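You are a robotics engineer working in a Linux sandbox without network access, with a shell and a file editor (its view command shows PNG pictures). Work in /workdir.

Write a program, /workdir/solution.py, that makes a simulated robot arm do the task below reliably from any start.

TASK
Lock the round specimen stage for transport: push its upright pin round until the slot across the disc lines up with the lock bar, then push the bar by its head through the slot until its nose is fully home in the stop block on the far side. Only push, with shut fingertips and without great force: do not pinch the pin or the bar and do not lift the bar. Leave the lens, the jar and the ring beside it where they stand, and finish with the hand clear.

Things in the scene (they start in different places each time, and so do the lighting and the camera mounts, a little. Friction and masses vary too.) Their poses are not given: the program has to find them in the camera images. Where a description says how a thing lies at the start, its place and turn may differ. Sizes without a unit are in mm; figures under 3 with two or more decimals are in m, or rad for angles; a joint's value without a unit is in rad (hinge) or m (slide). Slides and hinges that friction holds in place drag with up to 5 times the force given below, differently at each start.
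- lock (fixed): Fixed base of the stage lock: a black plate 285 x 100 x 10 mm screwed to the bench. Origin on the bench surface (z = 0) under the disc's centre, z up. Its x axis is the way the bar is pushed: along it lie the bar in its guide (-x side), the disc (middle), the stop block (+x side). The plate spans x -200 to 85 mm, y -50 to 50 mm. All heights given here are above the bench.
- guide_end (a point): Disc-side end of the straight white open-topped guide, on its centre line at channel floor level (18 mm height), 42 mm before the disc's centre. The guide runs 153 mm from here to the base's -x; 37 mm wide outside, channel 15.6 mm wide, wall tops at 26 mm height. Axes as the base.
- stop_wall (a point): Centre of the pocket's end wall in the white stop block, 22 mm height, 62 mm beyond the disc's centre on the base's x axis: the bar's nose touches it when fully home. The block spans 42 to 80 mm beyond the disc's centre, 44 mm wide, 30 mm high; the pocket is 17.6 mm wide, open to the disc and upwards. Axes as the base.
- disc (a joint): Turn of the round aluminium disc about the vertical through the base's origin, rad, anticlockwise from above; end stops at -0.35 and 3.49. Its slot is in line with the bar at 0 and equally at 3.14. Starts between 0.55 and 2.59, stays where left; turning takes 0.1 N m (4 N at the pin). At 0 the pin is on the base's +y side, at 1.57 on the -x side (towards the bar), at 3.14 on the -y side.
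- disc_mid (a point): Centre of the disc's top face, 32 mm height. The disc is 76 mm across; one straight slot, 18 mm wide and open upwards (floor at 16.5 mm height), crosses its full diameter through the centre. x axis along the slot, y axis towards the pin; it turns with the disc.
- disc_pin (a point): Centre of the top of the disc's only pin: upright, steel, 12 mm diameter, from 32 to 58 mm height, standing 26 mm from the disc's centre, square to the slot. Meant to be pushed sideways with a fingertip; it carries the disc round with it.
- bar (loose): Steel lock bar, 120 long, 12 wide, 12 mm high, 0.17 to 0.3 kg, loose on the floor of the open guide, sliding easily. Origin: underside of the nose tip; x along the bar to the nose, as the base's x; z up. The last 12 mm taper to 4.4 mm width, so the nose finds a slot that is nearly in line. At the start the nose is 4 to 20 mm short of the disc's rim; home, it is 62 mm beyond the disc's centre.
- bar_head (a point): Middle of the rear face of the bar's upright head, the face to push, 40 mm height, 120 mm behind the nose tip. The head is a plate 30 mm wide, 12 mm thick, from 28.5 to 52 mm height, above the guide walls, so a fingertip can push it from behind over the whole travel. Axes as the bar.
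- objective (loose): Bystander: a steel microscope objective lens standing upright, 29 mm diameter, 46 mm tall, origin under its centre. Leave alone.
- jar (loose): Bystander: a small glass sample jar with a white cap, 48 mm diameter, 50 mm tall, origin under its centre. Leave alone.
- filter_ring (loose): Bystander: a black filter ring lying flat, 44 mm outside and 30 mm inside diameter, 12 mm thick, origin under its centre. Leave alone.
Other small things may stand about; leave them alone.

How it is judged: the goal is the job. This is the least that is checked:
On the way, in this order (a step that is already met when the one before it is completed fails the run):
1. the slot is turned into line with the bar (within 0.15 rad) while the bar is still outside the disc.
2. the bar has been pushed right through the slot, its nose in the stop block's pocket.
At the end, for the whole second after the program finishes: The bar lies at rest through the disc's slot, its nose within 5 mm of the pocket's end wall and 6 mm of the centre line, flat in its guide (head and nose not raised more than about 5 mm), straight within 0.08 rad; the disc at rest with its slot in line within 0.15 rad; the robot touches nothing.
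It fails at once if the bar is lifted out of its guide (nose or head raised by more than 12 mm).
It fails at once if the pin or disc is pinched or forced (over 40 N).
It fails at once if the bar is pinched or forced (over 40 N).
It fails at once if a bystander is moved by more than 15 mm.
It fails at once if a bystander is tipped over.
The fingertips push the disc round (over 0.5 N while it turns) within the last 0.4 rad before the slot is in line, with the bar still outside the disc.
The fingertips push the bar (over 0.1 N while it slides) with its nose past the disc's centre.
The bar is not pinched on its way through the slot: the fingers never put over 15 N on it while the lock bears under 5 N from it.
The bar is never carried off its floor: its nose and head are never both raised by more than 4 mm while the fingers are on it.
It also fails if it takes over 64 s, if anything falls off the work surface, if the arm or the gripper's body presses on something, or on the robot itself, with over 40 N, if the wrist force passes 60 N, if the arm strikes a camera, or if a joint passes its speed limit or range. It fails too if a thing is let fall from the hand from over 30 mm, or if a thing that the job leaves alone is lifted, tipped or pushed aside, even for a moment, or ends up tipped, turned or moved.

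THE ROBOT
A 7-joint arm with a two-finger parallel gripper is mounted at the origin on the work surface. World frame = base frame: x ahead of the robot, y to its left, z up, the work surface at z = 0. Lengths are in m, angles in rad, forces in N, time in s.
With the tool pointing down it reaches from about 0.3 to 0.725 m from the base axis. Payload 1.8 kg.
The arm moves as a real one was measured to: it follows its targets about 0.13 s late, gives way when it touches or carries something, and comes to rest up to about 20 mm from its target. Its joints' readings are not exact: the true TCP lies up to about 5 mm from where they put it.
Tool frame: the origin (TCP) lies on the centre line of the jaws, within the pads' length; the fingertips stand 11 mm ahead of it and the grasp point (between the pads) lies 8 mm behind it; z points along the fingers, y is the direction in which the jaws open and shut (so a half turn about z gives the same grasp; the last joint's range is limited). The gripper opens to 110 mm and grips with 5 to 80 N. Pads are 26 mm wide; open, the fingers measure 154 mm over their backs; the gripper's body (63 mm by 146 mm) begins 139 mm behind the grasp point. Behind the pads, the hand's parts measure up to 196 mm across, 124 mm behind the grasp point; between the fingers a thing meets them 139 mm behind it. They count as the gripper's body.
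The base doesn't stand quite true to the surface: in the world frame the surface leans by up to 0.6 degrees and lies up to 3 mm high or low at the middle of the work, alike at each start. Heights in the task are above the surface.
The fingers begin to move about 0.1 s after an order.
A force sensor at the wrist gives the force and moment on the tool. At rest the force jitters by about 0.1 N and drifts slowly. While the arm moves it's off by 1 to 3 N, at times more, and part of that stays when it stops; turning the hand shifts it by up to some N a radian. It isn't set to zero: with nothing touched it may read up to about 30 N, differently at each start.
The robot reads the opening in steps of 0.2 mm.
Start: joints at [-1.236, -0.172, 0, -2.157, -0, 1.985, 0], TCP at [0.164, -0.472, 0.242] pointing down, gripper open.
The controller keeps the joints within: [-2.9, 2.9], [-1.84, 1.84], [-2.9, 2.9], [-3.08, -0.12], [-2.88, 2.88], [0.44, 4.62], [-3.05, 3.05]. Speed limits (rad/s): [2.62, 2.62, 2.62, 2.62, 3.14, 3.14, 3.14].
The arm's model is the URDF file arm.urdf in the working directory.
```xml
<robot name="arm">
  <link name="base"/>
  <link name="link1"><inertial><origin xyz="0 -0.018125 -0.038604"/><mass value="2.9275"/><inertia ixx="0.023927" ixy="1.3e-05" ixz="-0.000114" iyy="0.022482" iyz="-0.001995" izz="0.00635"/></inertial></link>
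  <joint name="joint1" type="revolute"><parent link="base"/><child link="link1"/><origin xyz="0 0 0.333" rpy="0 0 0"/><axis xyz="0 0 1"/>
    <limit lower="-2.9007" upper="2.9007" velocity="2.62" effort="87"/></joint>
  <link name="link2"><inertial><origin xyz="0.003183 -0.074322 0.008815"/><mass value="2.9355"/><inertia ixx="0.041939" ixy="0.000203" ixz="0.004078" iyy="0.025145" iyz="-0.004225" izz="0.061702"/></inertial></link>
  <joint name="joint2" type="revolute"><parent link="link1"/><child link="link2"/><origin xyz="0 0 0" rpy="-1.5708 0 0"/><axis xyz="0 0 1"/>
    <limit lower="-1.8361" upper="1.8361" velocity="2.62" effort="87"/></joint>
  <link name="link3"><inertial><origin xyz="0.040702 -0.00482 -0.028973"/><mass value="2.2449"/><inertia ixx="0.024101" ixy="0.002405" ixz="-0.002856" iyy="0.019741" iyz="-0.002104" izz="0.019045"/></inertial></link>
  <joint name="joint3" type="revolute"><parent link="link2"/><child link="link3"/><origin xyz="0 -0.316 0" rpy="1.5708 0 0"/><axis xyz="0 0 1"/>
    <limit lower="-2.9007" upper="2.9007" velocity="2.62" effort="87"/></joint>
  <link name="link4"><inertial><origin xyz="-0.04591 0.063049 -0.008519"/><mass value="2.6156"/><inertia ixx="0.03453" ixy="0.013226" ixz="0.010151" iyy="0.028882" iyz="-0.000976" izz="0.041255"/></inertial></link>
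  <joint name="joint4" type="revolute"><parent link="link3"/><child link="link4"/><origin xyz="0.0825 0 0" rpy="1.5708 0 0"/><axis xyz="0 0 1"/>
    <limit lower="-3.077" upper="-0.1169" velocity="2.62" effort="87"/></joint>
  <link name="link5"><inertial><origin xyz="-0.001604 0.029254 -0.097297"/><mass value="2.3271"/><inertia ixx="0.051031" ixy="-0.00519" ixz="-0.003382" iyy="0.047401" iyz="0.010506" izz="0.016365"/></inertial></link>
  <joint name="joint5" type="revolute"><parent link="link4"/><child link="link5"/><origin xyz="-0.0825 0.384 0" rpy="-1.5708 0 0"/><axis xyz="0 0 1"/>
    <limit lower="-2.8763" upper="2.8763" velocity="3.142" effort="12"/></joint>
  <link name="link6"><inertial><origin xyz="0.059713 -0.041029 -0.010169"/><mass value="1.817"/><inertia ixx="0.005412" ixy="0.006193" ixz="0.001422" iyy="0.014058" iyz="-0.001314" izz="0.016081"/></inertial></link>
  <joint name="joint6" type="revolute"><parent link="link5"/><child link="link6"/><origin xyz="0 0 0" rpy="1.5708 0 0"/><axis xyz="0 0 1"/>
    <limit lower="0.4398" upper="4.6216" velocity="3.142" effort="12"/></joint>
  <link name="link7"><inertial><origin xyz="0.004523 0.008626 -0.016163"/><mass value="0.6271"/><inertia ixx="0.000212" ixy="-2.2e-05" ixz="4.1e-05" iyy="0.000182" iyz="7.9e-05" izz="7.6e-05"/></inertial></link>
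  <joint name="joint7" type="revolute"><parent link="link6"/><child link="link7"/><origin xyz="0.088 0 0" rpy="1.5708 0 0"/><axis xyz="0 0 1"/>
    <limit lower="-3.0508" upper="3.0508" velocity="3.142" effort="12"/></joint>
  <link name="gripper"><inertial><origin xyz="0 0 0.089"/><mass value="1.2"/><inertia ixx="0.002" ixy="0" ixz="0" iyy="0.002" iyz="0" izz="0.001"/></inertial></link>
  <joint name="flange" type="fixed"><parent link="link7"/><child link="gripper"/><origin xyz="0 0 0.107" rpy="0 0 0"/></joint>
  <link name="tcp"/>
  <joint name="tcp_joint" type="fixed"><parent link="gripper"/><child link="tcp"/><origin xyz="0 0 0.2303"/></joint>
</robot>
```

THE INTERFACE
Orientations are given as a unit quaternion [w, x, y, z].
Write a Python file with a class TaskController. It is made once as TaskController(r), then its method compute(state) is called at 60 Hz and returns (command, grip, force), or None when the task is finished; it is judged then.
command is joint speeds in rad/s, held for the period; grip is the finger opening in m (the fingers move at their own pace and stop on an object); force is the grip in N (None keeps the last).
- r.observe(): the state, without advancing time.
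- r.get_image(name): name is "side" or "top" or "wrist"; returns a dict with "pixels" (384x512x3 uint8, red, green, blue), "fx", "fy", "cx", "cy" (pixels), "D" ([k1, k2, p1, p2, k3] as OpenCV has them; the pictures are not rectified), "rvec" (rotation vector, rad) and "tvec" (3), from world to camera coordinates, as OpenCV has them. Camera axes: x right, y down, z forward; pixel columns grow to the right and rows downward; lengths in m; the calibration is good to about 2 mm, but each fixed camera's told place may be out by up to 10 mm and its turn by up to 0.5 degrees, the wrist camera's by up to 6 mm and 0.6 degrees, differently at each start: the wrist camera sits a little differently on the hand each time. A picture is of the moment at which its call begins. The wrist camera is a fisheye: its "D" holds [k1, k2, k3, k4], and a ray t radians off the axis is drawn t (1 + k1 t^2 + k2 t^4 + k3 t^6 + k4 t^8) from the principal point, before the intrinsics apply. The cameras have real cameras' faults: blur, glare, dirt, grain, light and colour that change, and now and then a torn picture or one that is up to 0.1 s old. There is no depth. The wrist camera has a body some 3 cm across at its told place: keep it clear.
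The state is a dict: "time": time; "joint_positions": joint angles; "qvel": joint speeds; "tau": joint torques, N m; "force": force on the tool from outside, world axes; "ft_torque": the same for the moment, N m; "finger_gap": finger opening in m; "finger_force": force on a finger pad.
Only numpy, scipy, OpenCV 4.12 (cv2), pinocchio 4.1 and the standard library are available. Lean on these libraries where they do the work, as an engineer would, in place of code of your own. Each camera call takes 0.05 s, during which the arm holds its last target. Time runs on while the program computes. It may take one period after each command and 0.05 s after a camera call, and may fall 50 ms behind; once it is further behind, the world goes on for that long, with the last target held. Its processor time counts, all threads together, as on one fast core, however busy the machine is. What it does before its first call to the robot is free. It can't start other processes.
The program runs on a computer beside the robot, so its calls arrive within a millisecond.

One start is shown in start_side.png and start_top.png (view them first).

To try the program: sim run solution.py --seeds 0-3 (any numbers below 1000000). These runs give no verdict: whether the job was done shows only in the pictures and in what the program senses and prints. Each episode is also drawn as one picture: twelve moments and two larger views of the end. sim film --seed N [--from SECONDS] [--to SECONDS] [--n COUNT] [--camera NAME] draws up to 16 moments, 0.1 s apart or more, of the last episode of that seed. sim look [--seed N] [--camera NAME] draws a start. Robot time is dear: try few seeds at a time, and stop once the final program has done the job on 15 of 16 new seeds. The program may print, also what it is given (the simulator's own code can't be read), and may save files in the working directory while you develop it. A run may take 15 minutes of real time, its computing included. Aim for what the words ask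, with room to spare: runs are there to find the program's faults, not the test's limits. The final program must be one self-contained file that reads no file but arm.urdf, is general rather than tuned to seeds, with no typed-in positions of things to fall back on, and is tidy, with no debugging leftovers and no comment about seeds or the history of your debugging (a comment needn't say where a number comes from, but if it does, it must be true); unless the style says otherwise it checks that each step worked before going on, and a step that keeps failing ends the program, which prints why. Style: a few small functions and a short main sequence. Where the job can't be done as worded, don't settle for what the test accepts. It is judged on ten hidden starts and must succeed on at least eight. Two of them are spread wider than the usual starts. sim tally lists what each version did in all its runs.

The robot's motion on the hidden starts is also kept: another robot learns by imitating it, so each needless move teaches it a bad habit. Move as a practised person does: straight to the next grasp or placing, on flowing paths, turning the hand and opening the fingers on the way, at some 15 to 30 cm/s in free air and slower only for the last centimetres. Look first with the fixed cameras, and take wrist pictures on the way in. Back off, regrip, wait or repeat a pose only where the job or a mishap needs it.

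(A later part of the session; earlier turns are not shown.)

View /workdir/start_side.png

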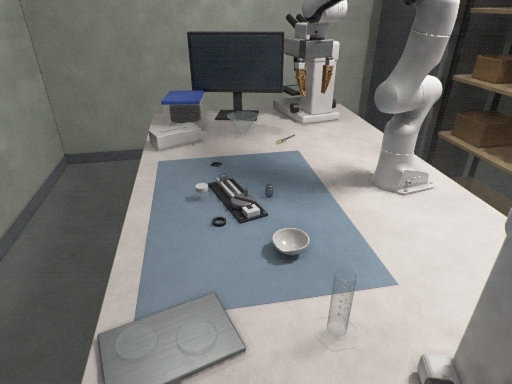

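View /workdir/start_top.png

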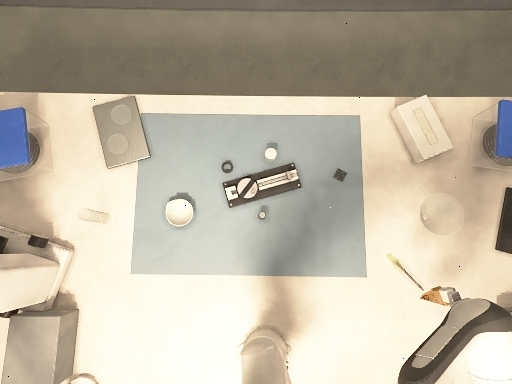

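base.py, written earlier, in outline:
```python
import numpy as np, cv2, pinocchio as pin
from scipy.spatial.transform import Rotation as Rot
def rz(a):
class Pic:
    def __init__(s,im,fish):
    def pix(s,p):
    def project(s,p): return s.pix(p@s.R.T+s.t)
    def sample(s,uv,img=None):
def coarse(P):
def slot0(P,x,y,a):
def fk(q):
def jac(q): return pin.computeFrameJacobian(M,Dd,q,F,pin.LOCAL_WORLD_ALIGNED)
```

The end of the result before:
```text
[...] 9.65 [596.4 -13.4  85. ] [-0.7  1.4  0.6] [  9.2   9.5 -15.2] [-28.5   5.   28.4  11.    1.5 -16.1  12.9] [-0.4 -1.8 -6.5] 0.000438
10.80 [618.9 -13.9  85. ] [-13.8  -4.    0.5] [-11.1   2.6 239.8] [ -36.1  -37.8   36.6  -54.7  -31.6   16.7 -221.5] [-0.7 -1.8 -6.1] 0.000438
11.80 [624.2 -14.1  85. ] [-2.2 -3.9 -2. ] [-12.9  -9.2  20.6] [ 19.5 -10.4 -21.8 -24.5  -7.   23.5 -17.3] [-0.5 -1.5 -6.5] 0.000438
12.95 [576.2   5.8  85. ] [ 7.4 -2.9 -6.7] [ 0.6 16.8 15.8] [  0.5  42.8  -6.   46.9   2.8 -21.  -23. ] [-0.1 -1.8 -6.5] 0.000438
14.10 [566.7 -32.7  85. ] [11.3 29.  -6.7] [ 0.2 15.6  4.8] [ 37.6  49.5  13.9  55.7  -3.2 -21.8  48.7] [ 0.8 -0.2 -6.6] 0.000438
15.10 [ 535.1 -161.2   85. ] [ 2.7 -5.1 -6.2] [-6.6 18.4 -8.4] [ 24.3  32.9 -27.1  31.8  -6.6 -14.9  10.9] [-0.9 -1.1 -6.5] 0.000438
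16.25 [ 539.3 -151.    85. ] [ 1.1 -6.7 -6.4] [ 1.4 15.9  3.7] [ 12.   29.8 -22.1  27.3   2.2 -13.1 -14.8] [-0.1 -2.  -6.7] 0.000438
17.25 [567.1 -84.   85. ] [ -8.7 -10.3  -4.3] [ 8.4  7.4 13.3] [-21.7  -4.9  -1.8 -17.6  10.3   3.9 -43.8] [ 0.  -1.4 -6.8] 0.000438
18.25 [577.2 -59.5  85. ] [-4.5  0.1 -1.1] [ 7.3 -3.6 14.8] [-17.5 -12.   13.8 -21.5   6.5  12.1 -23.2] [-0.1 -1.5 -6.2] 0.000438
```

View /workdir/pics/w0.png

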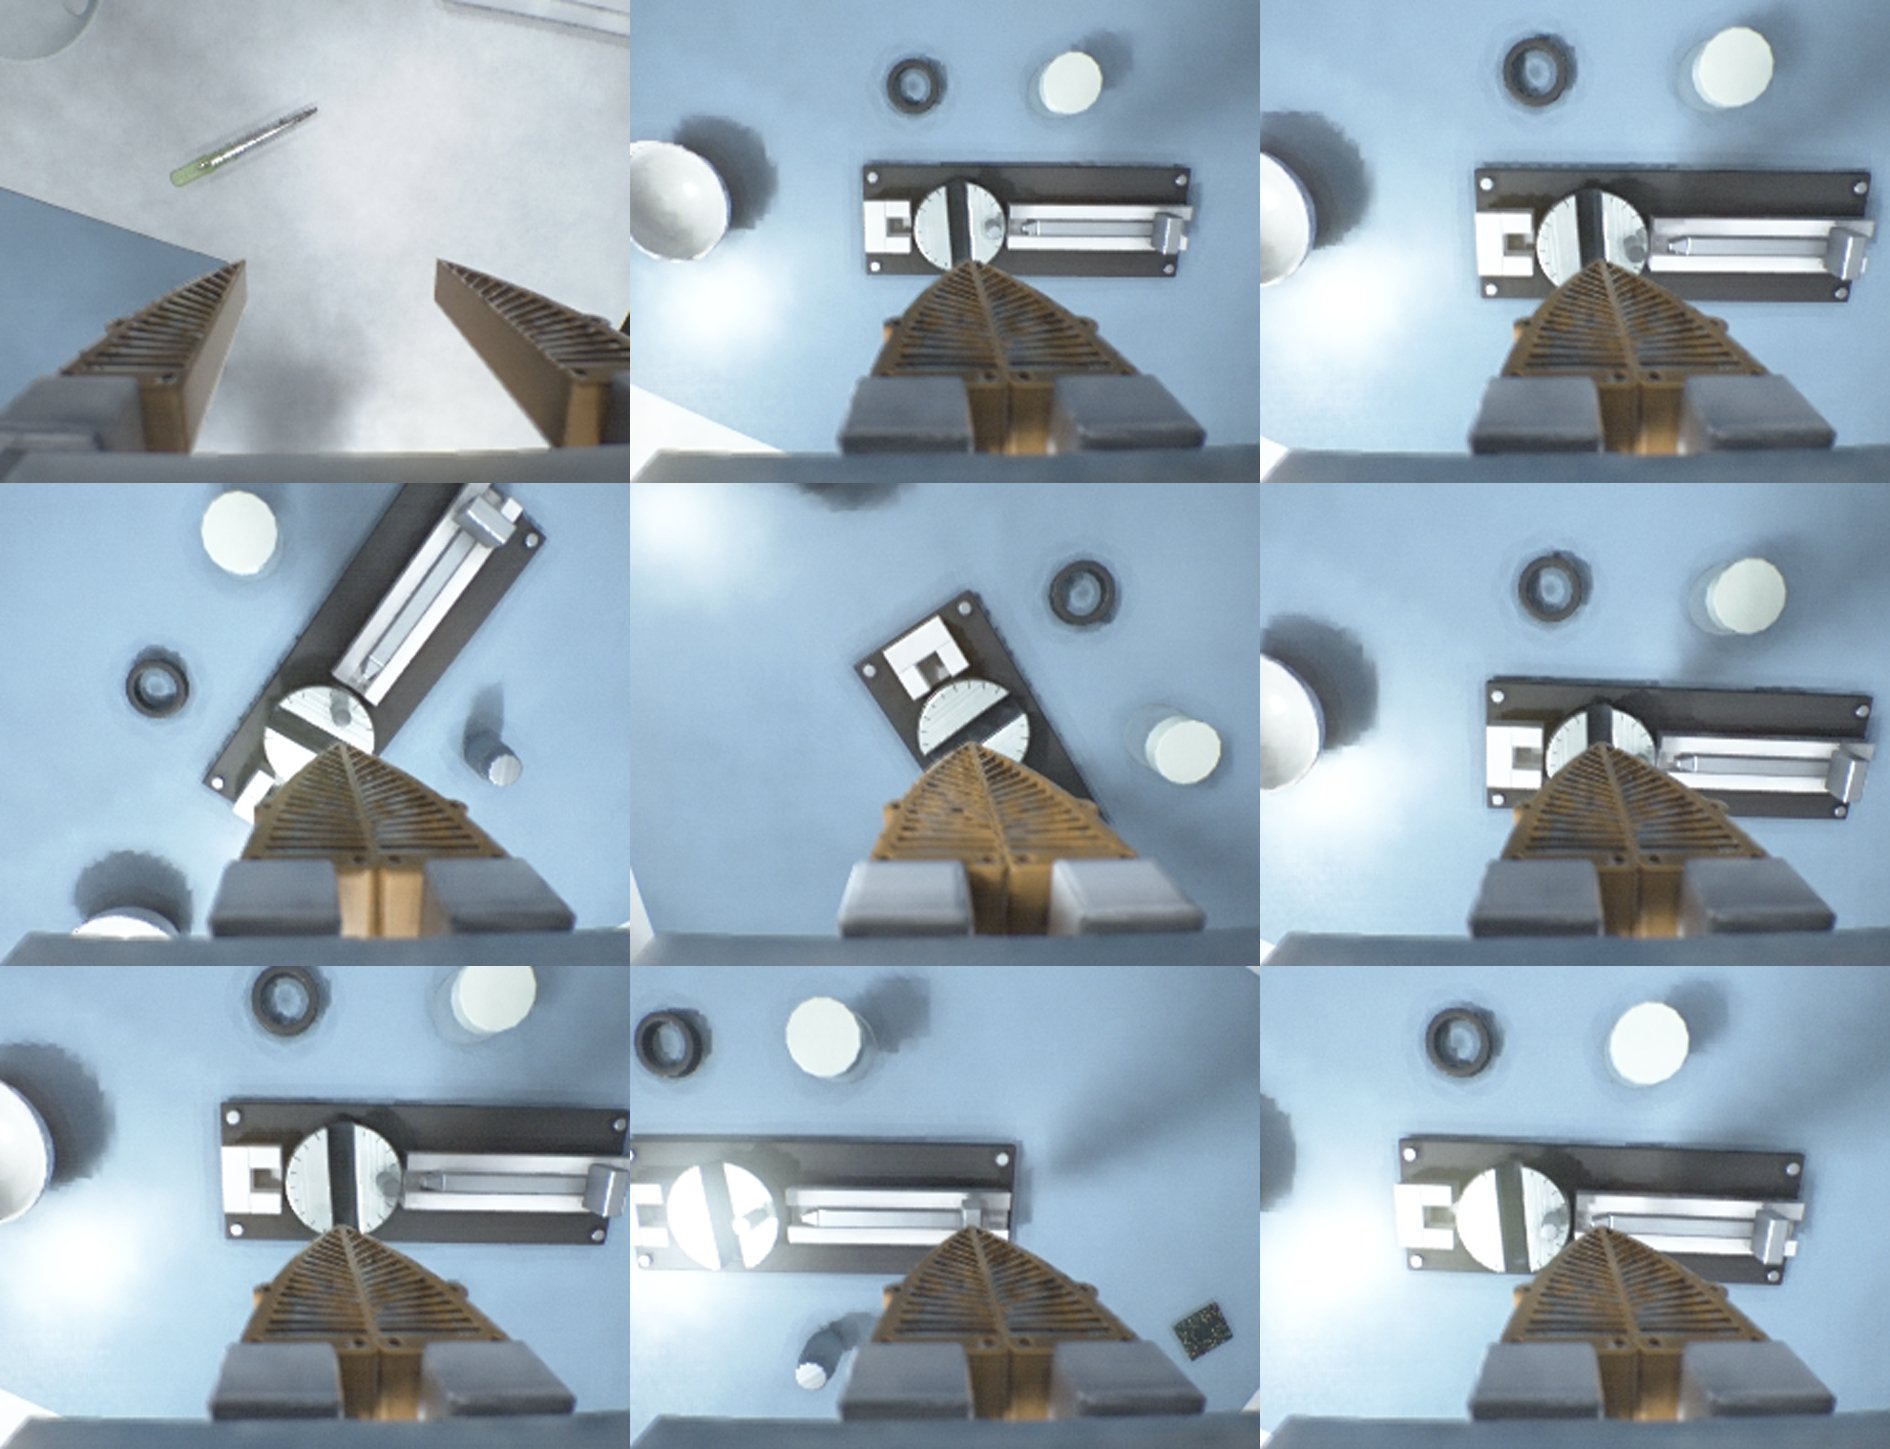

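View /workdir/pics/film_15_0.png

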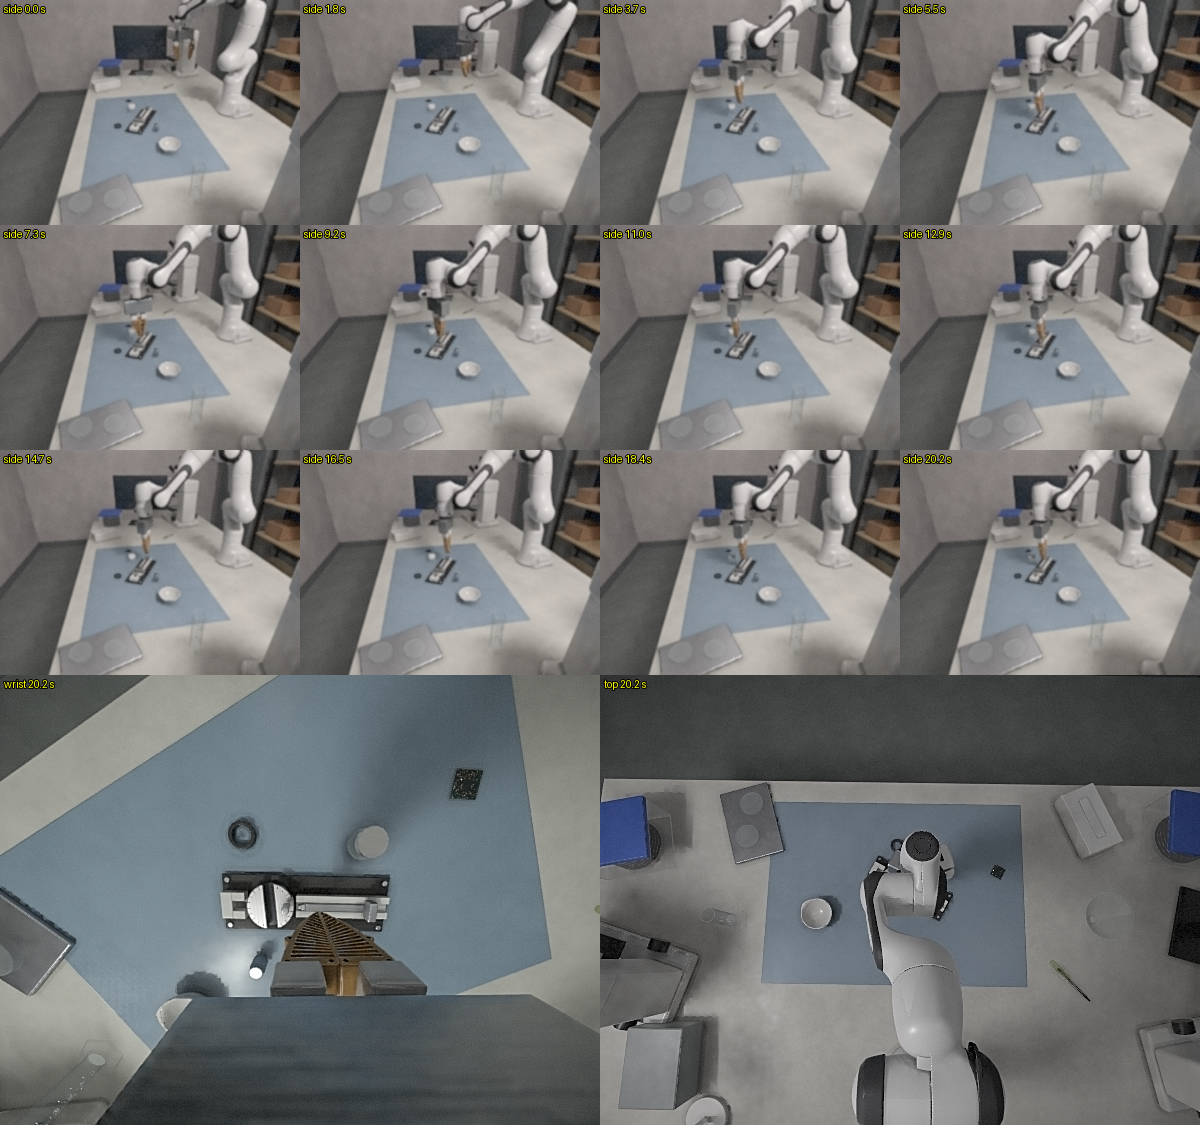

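```bash
cd /workdir; cat > t3.py <<'E'
from base import *
import pickle,glob,time
fs=sorted(glob.glob('data/start_*'));out=[]
for f in (fs[2],fs[5]):
    d=pickle.load(open(f,'rb'));p,R=fk(d['state']['joint_positions']);W=Pic(d['wrist'],True)
    k=6;im=cv2.resize(W.rgb[195:305,120:430,::-1],None,fx=k,fy=k,interpolation=cv2.INTER_CUBIC)
    c=W.rgb.astype(float);o=(c[...,0]-c[...,2])/(c.sum(-1)+30)
    im2=cv2.cvtColor(cv2.resize(np.clip(100+o[195:305,120:430]*600,0,255).astype(np.uint8),None,fx=k,fy=k,interpolation=cv2.INTER_CUBIC),cv2.COLOR_GRAY2BGR)
    for s in (-1,1):
        for z in np.arange(.011,-.12,-.02):
            for x,y in ((.013,0),(-.013,0),(.013,(.011-z)*.25)):
                uv=(W.project(p+R@[x,s*(.0553+y),z])-[120,195]+.5)*k
                cv2.circle(im,tuple(uv.astype(int)),3,(0,0,255),-1)
    out+=[im,im2] if f==fs[5] else [im]
cv2.imwrite('pics/w.png',np.vstack(out))
E
python3 t3.py
```

View /workdir/pics/w.png

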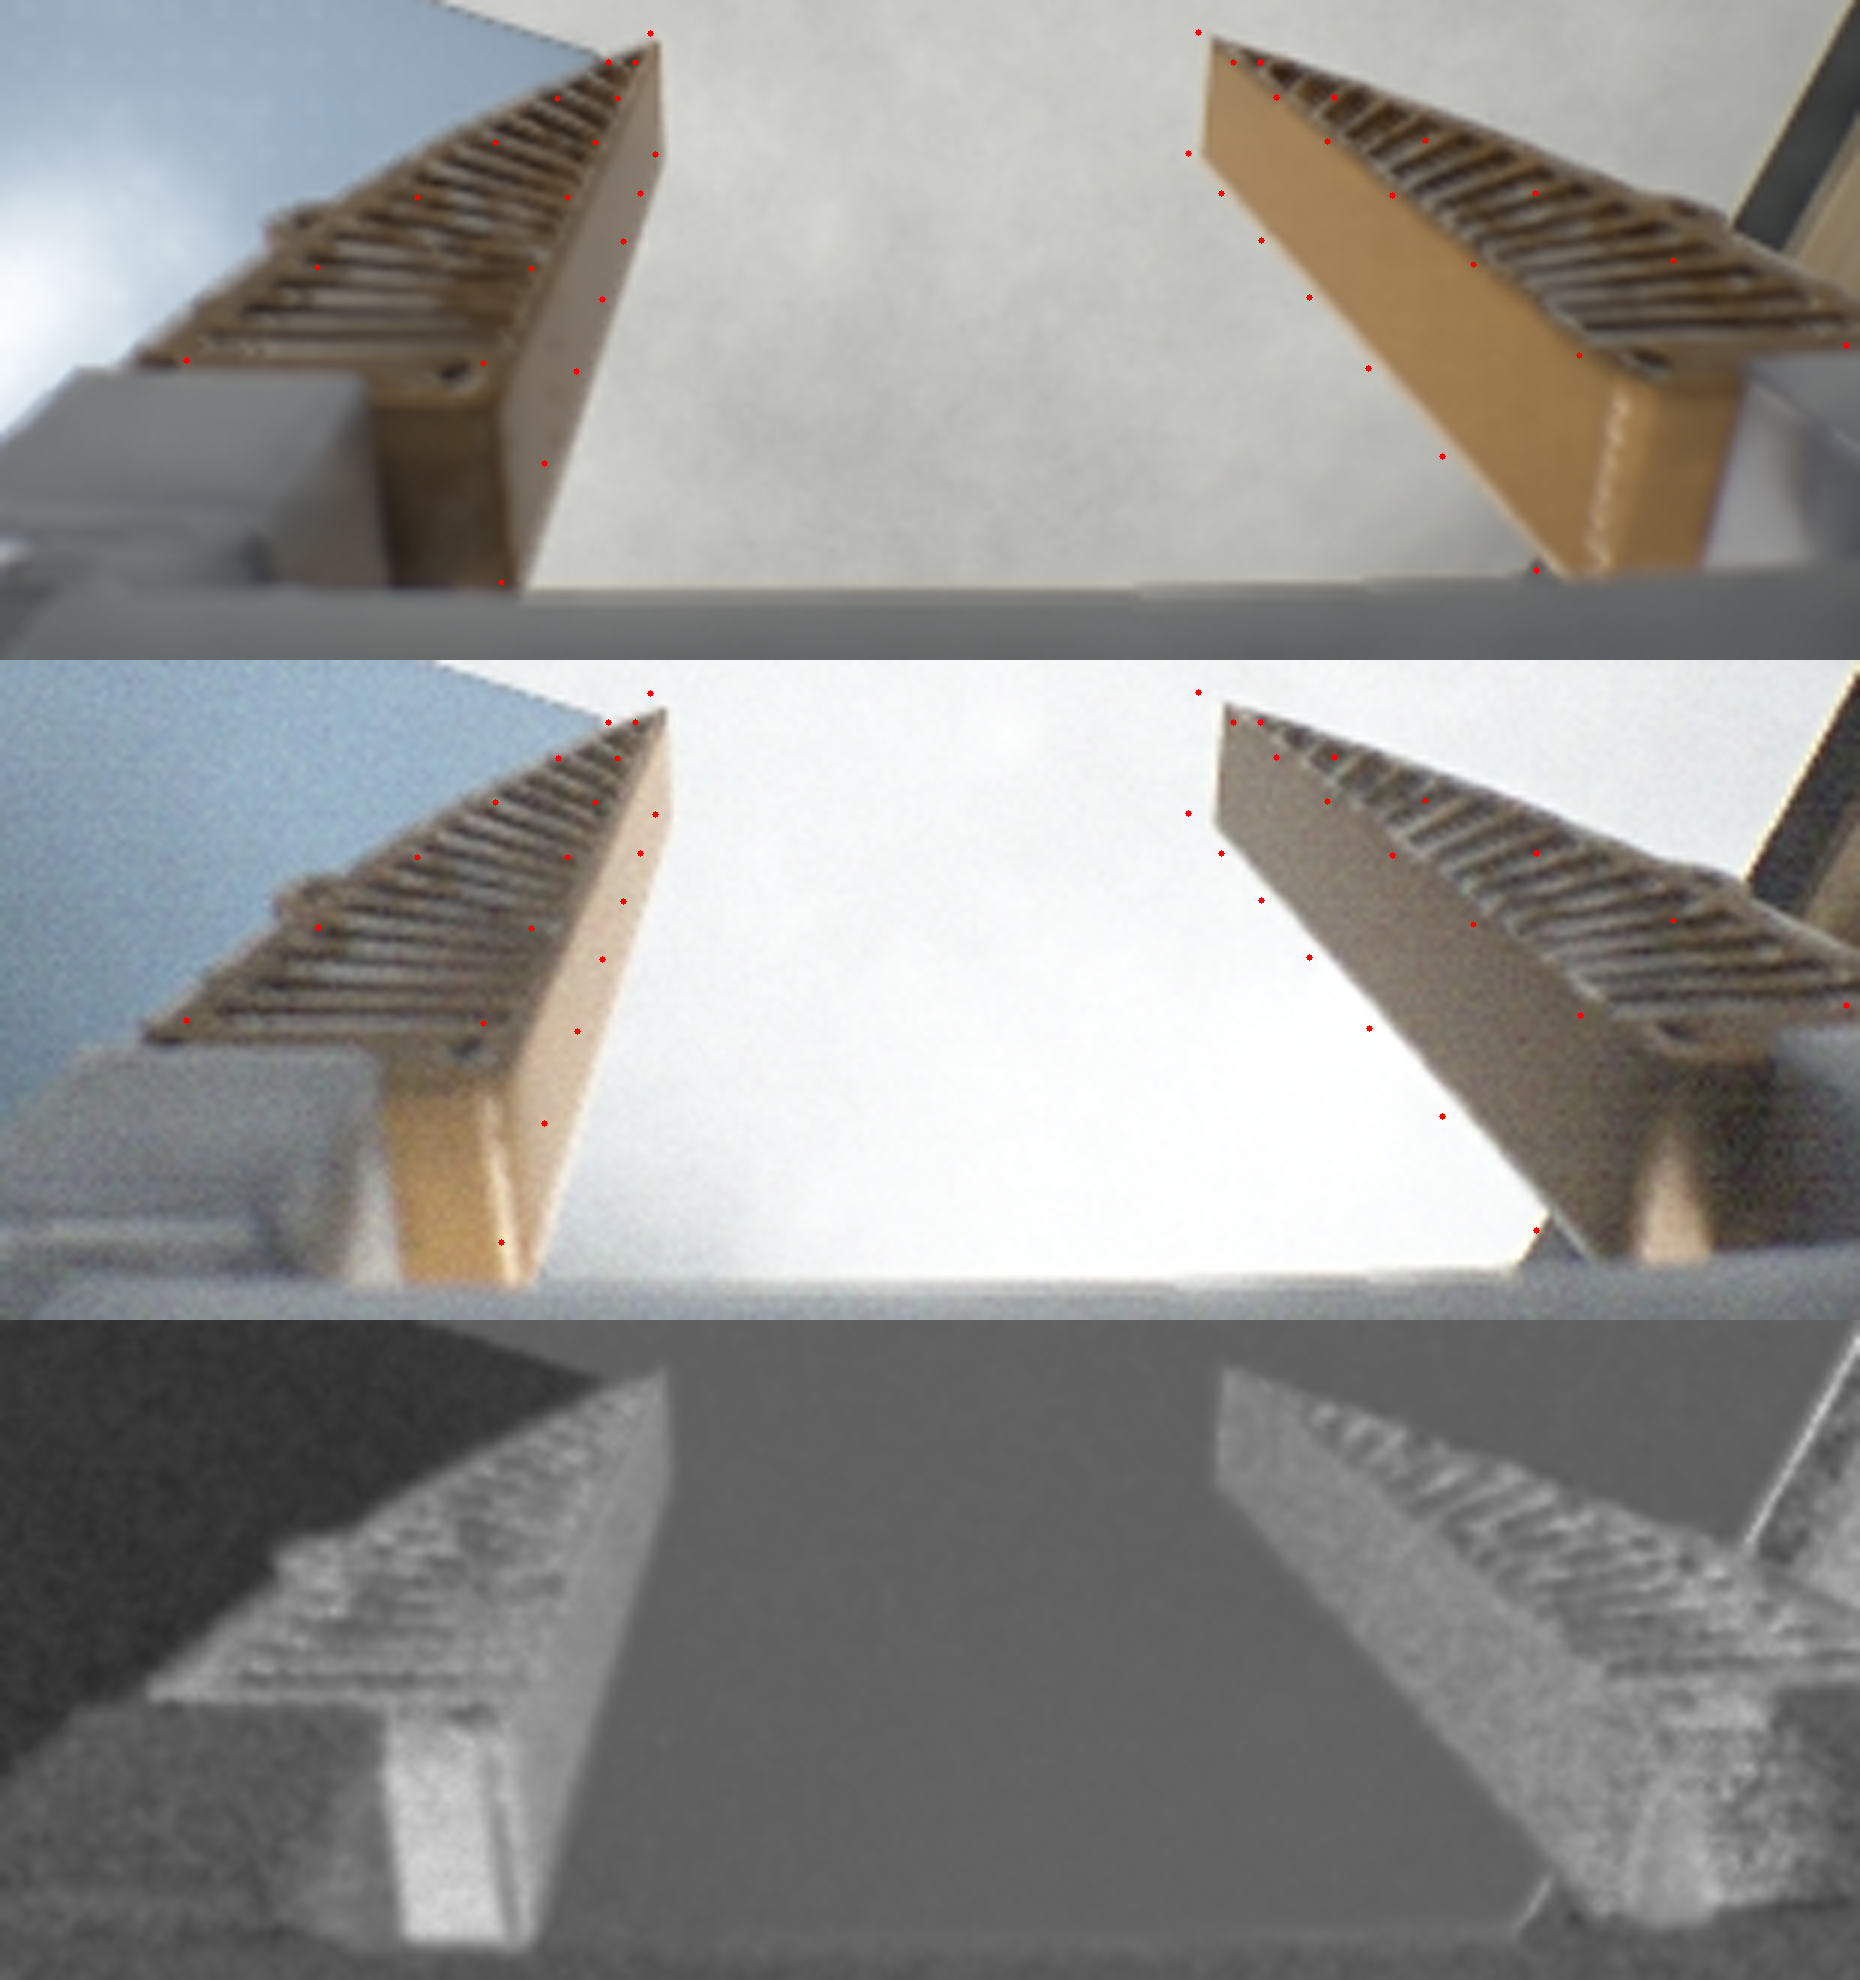

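```bash
cd /workdir; cat > vis.py <<'E'
from base import *
def line(a,b,bright,step):
    a,b=np.array(a,float),np.array(b,float);L=np.linalg.norm(b-a);n=int(L/step)+1
    p=np.linspace(a,b,n)
    return np.stack([p,np.tile((b-a)/L,(n,1)),np.tile(bright,(n,1))],1)
def finger_edges(gap,sl=.33,t0=.0005):
    E=[]
    for s in (-1,1):
        y=s*gap/2
        E+=[line([.010,y,.011],[-.011,y,.011],[0,0,1],.002),line([-.013,y,.006],[-.013,y,-.09],[0,-s,0],.004),
            line([.013,y+s*(t0+sl*.005),.006],[.013,y+s*(t0+sl*.06),-.049],[0,s,0],.003)]
    return np.concatenate(E)
def lock_edges(eye):
    E=[]
    def side(a,b,out,lo,hi,sign):
        z=lo if np.dot(eye[:2]-a,out)>0 else hi
        E.append(line([*a,z],[*b,z],[sign*out[0],sign*out[1],0],.005))
    for s in (-1,1):
        side((-.195,s*.05),(.08,s*.05),(0,s),0,.01,1)
        side((.085,s*.03),(.085,s*.047),(1,0),0,.01,1)
        side((-.2,s*.03),(-.2,s*.047),(-1,0),0,.01,1)
        side((-.15,s*.0185),(-.046,s*.0185),(0,s),.01,.026,-1)
        side((.046,s*.022),(.077,s*.022),(0,s),.01,.03,-1)
    a=np.linspace(0,2*np.pi,48,endpoint=False);r=np.c_[np.cos(a),np.sin(a),0*a]
    E.append(np.stack([.038*r+[0,0,.032],np.cross([0,0,1],r),-r],1))
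    return np.concatenate(E)
def hidden(P,uv):
    apex=P.apex
    return uv[:,1]-apex[1]+6>.62*abs(uv[:,0]-apex[0])
def fit(P,img,E,R,t,pivot,sig,reaches,mask=None,dbg=None):
    x=np.zeros(6);R0,t0=R,t
    for reach in reaches:
        p=E[:,0]@R.T+t;uv=P.project(p)
        tg=P.project(p+1e-4*E[:,1]@R.T)-uv;n=np.c_[-tg[:,1],tg[:,0]];n/=np.linalg.norm(n,axis=1,keepdims=True)
        n*=np.sign(((P.project(p+1e-4*E[:,2]@R.T)-uv)*n).sum(1))[:,None]
        s=np.arange(-reach-1.5,reach+1.6,.5)
        prof=P.sample(uv[:,None]+s[:,None]*n[:,None],img)
        g=prof[:,4:]-prof[:,:-4];s=s[2:-2]
        k=1+np.argmax((g*np.exp(-.5*(s/reach)**2))[:,1:-1],1);i=np.arange(len(p))
        a,b,c=g[i,k-1],g[i,k],g[i,k+1]
        d=s[k]+.5*np.clip(.5*(a-c)/np.minimum(a-2*b+c,-1e-6),-1,1)
        vis=np.ones(len(p),bool) if mask is None else ~mask(P,uv)
        w0=np.clip(b/20,0,1)**2*vis
        mv=np.concatenate([np.broadcast_to(np.eye(3)[:,None],(3,len(p),3)),np.cross(np.eye(3)[:,None],p-pivot)])
        J=((P.project(p+1e-5*mv)-uv)*n).sum(-1).T/1e-5
        dx=np.zeros(6)
        for sc in (reach,reach/2,reach/4,.5):
            w=w0/(1+((d-J@dx)/sc)**2)
            dx=np.linalg.solve(J.T*w@J+np.diag(1/sig**2),J.T@(w*d)-x/sig**2)
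        x+=dx;Q=cv2.Rodrigues(x[3:])[0];R=Q@R0;t=Q@(t0-pivot)+pivot+x[:3]
    res=d-J@dx;ok=(abs(res)<1)&(b>6)
    if dbg is not None: dbg.update(uv=uv,n=n,d=d,res=res,ok=ok,vis=vis,x=x)
    return R,t,ok[vis].mean()
def draw(P,dbg,box,k):
    x0,y0,x1,y1=box;im=cv2.resize(P.rgb[y0:y1,x0:x1,::-1],None,fx=k,fy=k,interpolation=cv2.INTER_CUBIC)
    for uv,ok,v in zip(dbg['uv'],dbg['ok'],dbg['vis']):
        if v: cv2.circle(im,tuple(((uv-[x0,y0]+.5)*k).astype(int)),1,(0,255,0) if ok else (0,0,255),-1)
    return im
E
cat > t4.py <<'E'
from vis import *
import pickle,glob,time
np.set_printoptions(precision=2,suppress=True,linewidth=200)
fs=sorted(glob.glob('data/start_*'));RES=[];X=[];T=[]
for f in fs:
    d=pickle.load(open(f,'rb'));p,R=fk(d['state']['joint_positions']);W=Pic(d['wrist'],True);g={}
    t=time.time();E=finger_edges(d['state']['finger_gap'])
    R1,p1,q=fit(W,W.rgb[...,2].astype(np.float32),E,R,p,-W.R.T@W.t,np.r_[[.004]*3,[.006]*3],(10,5,2,2),dbg=g)
    print(R.T@g['x'][:3]*1e3,R.T@g['x'][3:]*1e3,'tip',R.T@(p1-p)*1e3,round(q,2),round(time.time()-t,3),end='  ');RES.append(g['res']);X.append(np.r_[R.T@g['x'][:3],R.T@g['x'][3:]]*1e3)
    P=Pic(d['top'],False);_,x,y,a=coarse(P);t=np.array([x,y,0]);L=rz(a)
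    L1,t1,q=fit(P,P.grey,lock_edges(L.T@(-P.R.T@P.t-t)),L,t,t,np.array([.01,.01,.001,.002,.002,.1]),(3,2,1.5),dbg=g)
    print(g['x']*1e3,q);u=P.project(t+L@[-.06,0,0]).astype(int);T.append(draw(P,g,(u[0]-50,u[1]-35,u[0]+50,u[1]+35),4.5))
print(np.median(RES,0));print(np.mean(X,0),np.std(X,0))
cv2.imwrite('pics/t.png',np.vstack([np.hstack(T[i:i+4]) for i in (0,4,8)]))
for kk,f in enumerate(sorted(glob.glob('data/probe_*'))):
    log,pics,top,b=pickle.load(open(f,'rb'));T=[]
    st,im=pics[0];p,R=fk(st['joint_positions']);W=Pic(im['wrist'],True)
    R1,p1,q=fit(W,W.rgb[...,2].astype(np.float32),finger_edges(st['finger_gap']),R,p,-W.R.T@W.t,np.r_[[.004]*3,[.006]*3],(10,5,2,2))
    mR=W.R@R1;mt=W.R@p1+W.t
    for st,im in pics[1:]:
        p,R=fk(st['joint_positions']);W=Pic(im['wrist'],True);told=R.T@(-W.R.T@W.t-p)*1e3
        W.R=mR@R.T;W.t=mt-W.R@p;W.apex=W.project(p+R@[.013,0,.011]);t=np.array([b[1],b[2],0]);L=rz(b[3]);g={}
        L1,t1,q=fit(W,W.grey,lock_edges(L.T@(-W.R.T@W.t-t)),L,t,t,np.array([.02,.02,.005,.006,.006,.1]),(14,8,4,2,2),hidden,dbg=g)
        print(told,t1*1e3,g['x'][3:]*1e3,q);T.append(draw(W,g,(110,80,410,310),2.1))
    T.append(T[0]*0);cv2.imwrite(f'pics/w{kk}.png',np.vstack([np.hstack(T[i:i+3]) for i in (0,3,6)]))
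E
python3 t4.py
```

View /workdir/pics/w2.png

```text
[-1.5  -2.15  0.04] [-1.54 -1.07  2.06] tip [-1.77 -1.98 -0.07] 0.89 0.011  [  1.62   0.89  -0.06   0.01  -0.06 -20.29] 0.9827586206896551
[  2.32   0.14 -14.35] [  8.89  -7.06 -10.1 ] tip [  1.05  -0.96 -14.7 ] 0.57 0.011  [  3.06  -0.1    0.22  -0.11  -0.1  -18.26] 0.9482758620689655
[ 0.25  2.91 -0.53] [2.22 0.62 0.55] tip [ 0.36  2.4  -0.43] 0.86 0.01  [-1.55 -2.51  0.2  -0.07  0.11  6.49] 0.978448275862069
[-3.49  3.12  1.74] [-3.24 -0.8   3.97] tip [-3.74  3.5   1.61] 0.88 0.01  [ -0.71  -2.96   0.15  -0.07  -0.01 -16.61] 0.978448275862069
[1.25 2.56 4.78] [ 0.85  2.37 -0.04] tip [1.75 2.38 4.98] 0.86 0.012  [  3.27  -2.72  -0.09  -0.01  -0.11 -30.68] 0.9827586206896551
[ 0.28  3.26 -3.  ] [-2.99 -0.81  0.68] tip [ 0.09  3.84 -3.13] 0.81 0.011  [-0.2  -1.19  0.02 -0.05 -0.15 35.21] 0.9698275862068966
[3.96 3.8  3.49] [-1.66  3.79  2.64] tip [4.7  3.95 3.74] 0.89 0.009  [-1.57 -0.82 -0.08 -0.04 -0.03 14.94] 0.9870689655172413
[-0.05  0.91 -0.2 ] [-0.68 -0.06 -0.08] tip [-0.06  1.06 -0.22] 0.85 0.011  [  2.02   1.36   0.09   0.01   0.1  -33.27] 0.9741379310344828
[-1.97 -0.51 -0.89] [-5.49  1.56  2.34] tip [-1.7   0.47 -0.9 ] 0.83 0.008  [  3.41  -0.85   0.16  -0.03  -0.18 -27.23] 0.9655172413793104
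[ 0.51  4.65 -0.73] [-1.57  2.3   0.24] tip [ 0.98  4.96 -0.59] 0.82 0.008  [-2.86  1.35  0.05 -0.07 -0.08 40.61] 0.9827586206896551
[-4.23  3.58  2.41] [-6.67  0.56  4.97] tip [-4.23  4.61  2.3 ] 0.88 0.008  [ 0.78 -2.36 -0.01  0.02 -0.02  2.67] 0.9870689655172413
[-2.59 -1.58  3.75] [1.15 0.13 0.74] tip [-2.58 -1.88  3.79] 0.86 0.009  [-1.75 -1.54 -0.04 -0.07 -0.13 38.03] 0.9439655172413793
[ 0.   -0.27 -0.36 -0.28 -0.23 -0.12 -0.09 -0.09 -0.06 -0.08 -0.06  0.13  0.2   0.17  0.12  0.17  0.13  0.09  0.13  0.09  0.14  0.12  0.09  0.21  0.1   0.11  0.14  0.11  0.16  0.13  0.11  0.09  0.07
  0.19  0.32  0.16 -0.89 -0.7  -0.49 -0.38 -0.06  0.17  0.12  0.64  0.32  0.26  0.64  0.5   0.94  1.22  0.81  1.26  1.3   1.4   1.84  1.5  -0.05 -0.12 -0.11 -0.16 -0.13 -0.15 -0.15 -0.13 -0.13 -0.15
 -0.15  0.22  0.2   0.18  0.15  0.23  0.23  0.16  0.14  0.19  0.12  0.23  0.2   0.21  0.21  0.1   0.17  0.13  0.15  0.16  0.2   0.16  0.27  0.2   0.2   0.19 -0.96 -0.29 -0.28 -0.26  0.17  0.12  0.27
  0.4   0.25  0.65  1.09  0.96  1.03  1.14  1.07  1.69  1.49  1.82  1.75  1.99]
[-0.44  1.72 -0.29 -0.9   0.13  0.66] [2.3  2.18 4.78 3.86 2.59 3.6 ]
[  75.81  -22.35 -210.38] [565.55  87.92   1.51] [  0.56  -6.87 -17.65] 0.6865671641791045
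[  75.81  -22.36 -210.38] [564.39  87.94   0.94] [  0.02  -6.87 -18.13] 0.6951871657754011
[  75.81  -22.36 -210.39] [565.18  89.19   0.23] [  0.58  -7.73 -20.55] 0.7802197802197802
[  75.81  -22.35 -210.39] [565.88  87.    -0.66] [  0.89  -3.83 -18.24] 0.8679245283018868
[  75.81  -22.36 -210.39] [564.64  88.02   1.4 ] [  0.66  -3.85 -19.63] 0.6013071895424836
[  75.81  -22.36 -210.39] [564.58  88.02   0.06] [ -0.96 -10.03 -18.02] 0.7777777777777778
[  75.8   -22.35 -210.38] [564.25  86.41   0.25] [ -0.22  -8.26 -24.14] 0.6206896551724138
[  75.81  -22.36 -210.39] [564.4   87.31   0.64] [ -1.28  -5.86 -21.91] 0.686046511627907
[  75.81  -22.35 -210.4 ] [597.25  64.79 -11.49] [  1.22  -3.72 -12.97] 0.7326732673267327
[  75.81  -22.36 -210.4 ] [595.77  65.67 -11.6 ] [  2.88  -3.72 -18.37] 0.6483516483516484
[  75.81  -22.36 -210.4 ] [596.85  69.79 -14.53] [  0.47  -5.16 -21.02] 0.7391304347826086
[  75.8   -22.36 -210.39] [600.46  60.86 -12.86] [ -2.51  -2.01 -20.99] 0.7857142857142857
[  75.81  -22.36 -210.4 ] [596.26  65.65 -12.62] [  2.19  -1.86 -18.51] 0.7697841726618705
[  75.81  -22.36 -210.4 ] [595.59  65.43 -12.22] [  1.26  -6.09 -15.69] 0.7635467980295566
[  75.81  -22.35 -210.4 ] [595.99  58.38  -5.91] [ -5.74  -2.03 -29.55] 0.5270935960591133
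[  75.81  -22.35 -210.4 ] [596.24  64.35 -10.13] [  3.96  -2.18 -19.85] 0.644808743169399
[  75.82  -22.35 -210.38] [601.54  -0.67  -0.06] [ -3.46  -4.63 -17.3 ] 0.8418367346938775
[  75.82  -22.35 -210.38] [600.79   0.05   0.31] [ -3.01  -4.85 -17.04] 0.8361581920903954
[  75.82  -22.35 -210.38] [601.68   0.57  -0.55] [ -2.48  -6.02 -17.17] 0.8902439024390244
[  75.82  -22.35 -210.37] [601.19  -1.45  -1.2 ] [ -2.36  -2.96 -14.19] 0.9459459459459459
[  75.82  -22.35 -210.38] [600.47  -0.06   0.08] [ -0.61  -2.05 -17.41] 0.8076923076923077
[  75.82  -22.35 -210.37] [600.85   0.05  -0.04] [ -4.4   -7.3  -15.93] 0.8391959798994975
[  75.82  -22.35 -210.38] [600.56  -1.26   0.44] [ -3.07  -3.17 -20.18] 0.6517412935323383
[  75.82  -22.35 -210.37] [600.69  -0.31   0.28] [ -4.04  -3.76 -16.29] 0.8033707865168539
```

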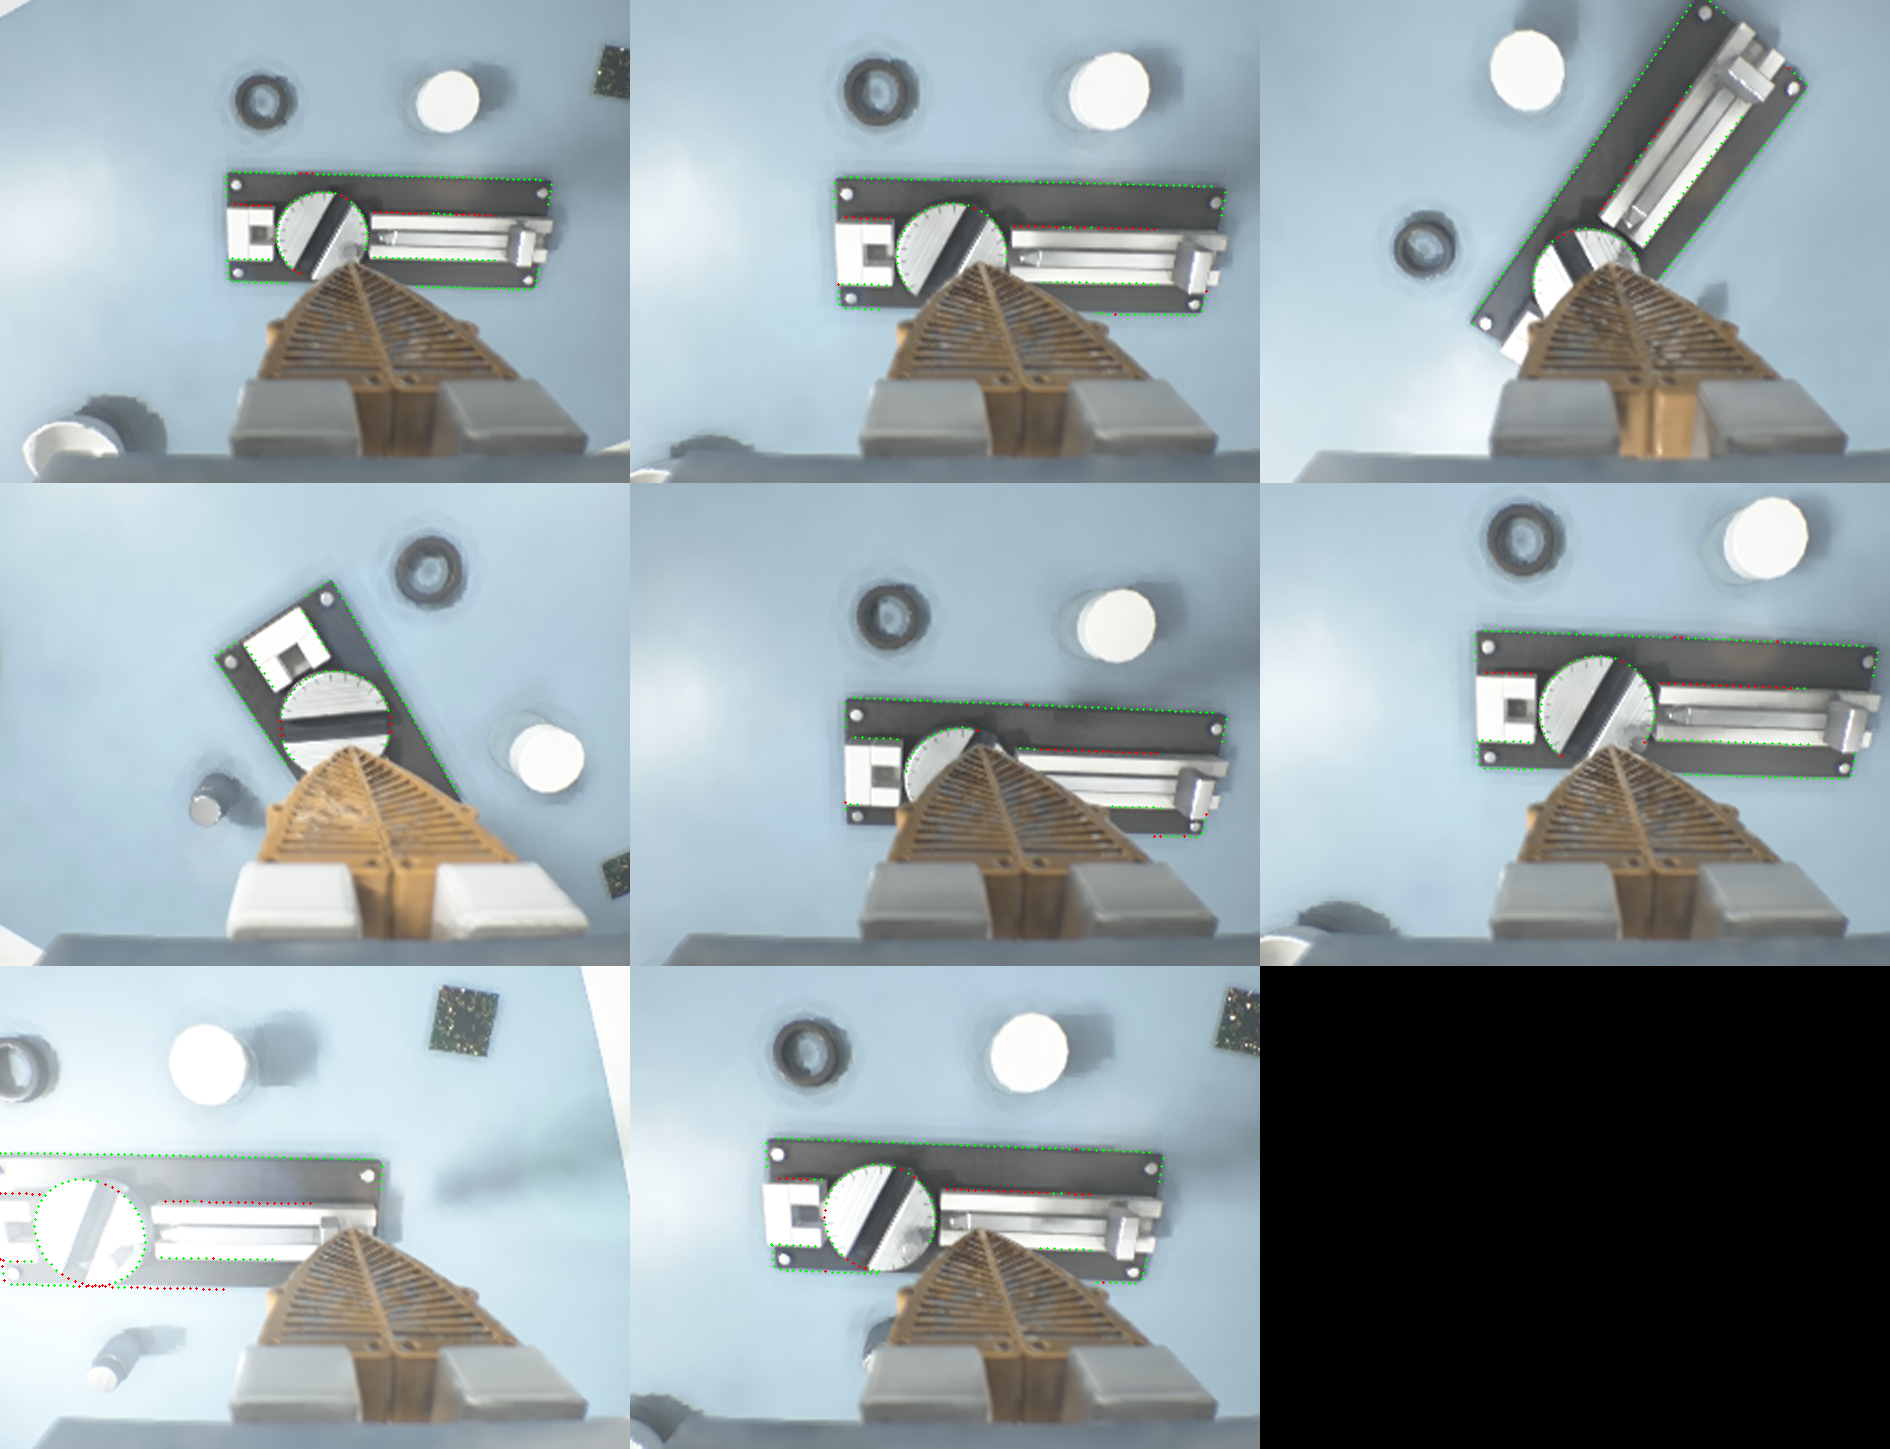

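```bash
cd /workdir; python3 - <<'E'
s=open('vis.py').read()
s=s.replace("""        z=lo if np.dot(eye[:2]-a,out)>0 else hi
""","""        near=np.dot(eye[:2]-a,out)>0
        if near and sign<0: return
        z=lo if near else hi
""")
open('vis.py','w').write(s)
E
cat > t5.py <<'E'
from vis import *
import pickle,glob,time
np.set_printoptions(precision=2,suppress=True,linewidth=200)
fs=sorted(glob.glob('data/start_*'));D=[pickle.load(open(f,'rb')) for f in fs]
for mode in ('blue','ratio'):
  for sl,t0 in ((.33,0.0005),(.3,0.001),(.28,.001),(.27,.0015)):
    RES=[];X=[];T=[];Q=[]
    for d in D:
        p,R=fk(d['state']['joint_positions']);W=Pic(d['wrist'],True);g={}
        E=finger_edges(d['state']['finger_gap'],sl,t0);c=W.rgb.astype(np.float32);ra=400*(c[...,2]-c[...,0])/(c[...,2]+c[...,0]+20)
        sg=np.r_[[.004]*3,[.006]*3];eye=-W.R.T@W.t
        R1,p1,q=fit(W,ra,E,R,p,eye,sg,(10,5,3,2),dbg=g)
        if mode=='blue': R1,p1,q=fit(W,c[...,2].copy(),E,R1,p1,eye,sg,(2,1.5),dbg=g)
        RES.append(g['res']);X.append(np.r_[R.T@(p1-p),pin.log3(R.T@R1)]*1e3);Q.append(q)
    print(mode,sl,t0,np.round(Q,2));print(np.median(RES,0)[[0,5,10,11,22,35,36,40,45,50,55,56,61,66,67,80,91,92,96,101,106,111]],np.mean(X,0),np.std(X,0))
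    if sl==.28: print(np.array(X))
E
python3 t5.py
```

```text
blue 0.33 0.0005 [0.94 0.91 0.88 0.88 0.87 0.83 0.89 0.84 0.83 0.88 0.9  0.88]
[-0.05 -0.1  -0.05  0.1   0.06  0.17 -0.8   0.    0.2   0.78  1.57 -0.04 -0.12 -0.13  0.12  0.18  0.27 -0.85  0.26  0.76  1.09  1.55] [-0.75  2.26  0.72 -1.42 -1.33  2.41] [2.4  2.28 2.54 3.76 2.08 2.87]
blue 0.3 0.001 [0.88 0.87 0.84 0.57 0.83 0.82 0.88 0.83 0.85 0.84 0.8  0.84]
[-0.02 -0.09 -0.03  0.11  0.07  0.15 -0.93  0.01  0.44  1.09  1.53 -0.03 -0.12 -0.11  0.08  0.16  0.21 -0.86  0.26  0.92  1.2   1.59] [-0.63  2.06  0.11 -1.38 -1.15  1.44] [2.27 2.26 2.91 3.67 2.25 2.81]
blue 0.28 0.001 [0.86 0.58 0.81 0.5  0.85 0.79 0.87 0.81 0.84 0.81 0.8  0.85]
[-0.01 -0.05 -0.02  0.08  0.11  0.11 -0.99  0.07  0.69  0.41  0.46 -0.03 -0.1  -0.1   0.09  0.16  0.18 -0.91  0.34  1.05  1.53  1.58] [-0.38  1.81 -0.57 -1.58 -1.02  0.85] [2.19 2.25 3.88 3.57 2.89 2.75]
[[-1.87 -2.06 -0.25 -0.27 -1.71  1.3 ]
 [-0.3   1.3  -7.96  2.3  -8.28 -6.67]
 [ 0.21  2.33 -0.93  3.45 -1.01 -0.44]
 [-1.01  0.56 -7.   -5.37 -4.75  0.71]
 [ 1.59  2.34  5.06  1.32 -0.68 -0.97]
 [ 0.12  3.84 -3.49 -2.14 -1.23  1.85]
 [ 4.56  3.97  3.76 -2.53  2.58  1.16]
 [-0.08  1.06 -0.44 -0.14 -0.63  0.81]
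 [-1.69  0.58 -1.03 -6.24  1.27  5.35]
 [ 1.05  5.12 -0.28 -3.52  2.58  2.62]
 [-4.54  4.61  2.01 -8.18 -0.5   2.67]
 [-2.6  -1.89  3.77  2.35  0.14  1.86]]
blue 0.27 0.0015 [0.86 0.55 0.8  0.54 0.84 0.82 0.84 0.82 0.85 0.85 0.84 0.84]
Traceback (most recent call last):
  File "/workdir/t5.py", line 15, in <module>
    print(mode,sl,t0,np.round(Q,2));print(np.median(RES,0)[[0,5,10,11,22,35,36,40,45,50,55,56,61,66,67,80,91,92,96,101,106,111]],np.mean(X,0),np.std(X,0))
                                          ~~~~~~~~~~~~~~~~^^^^^^^^^^^^^^^^^^^^^^^^^^^^^^^^^^^^^^^^^^^^^^^^^^^^^^^^^^^^^^^^^^^^^^
IndexError: index 111 is out of bounds for axis 0 with size 110
```

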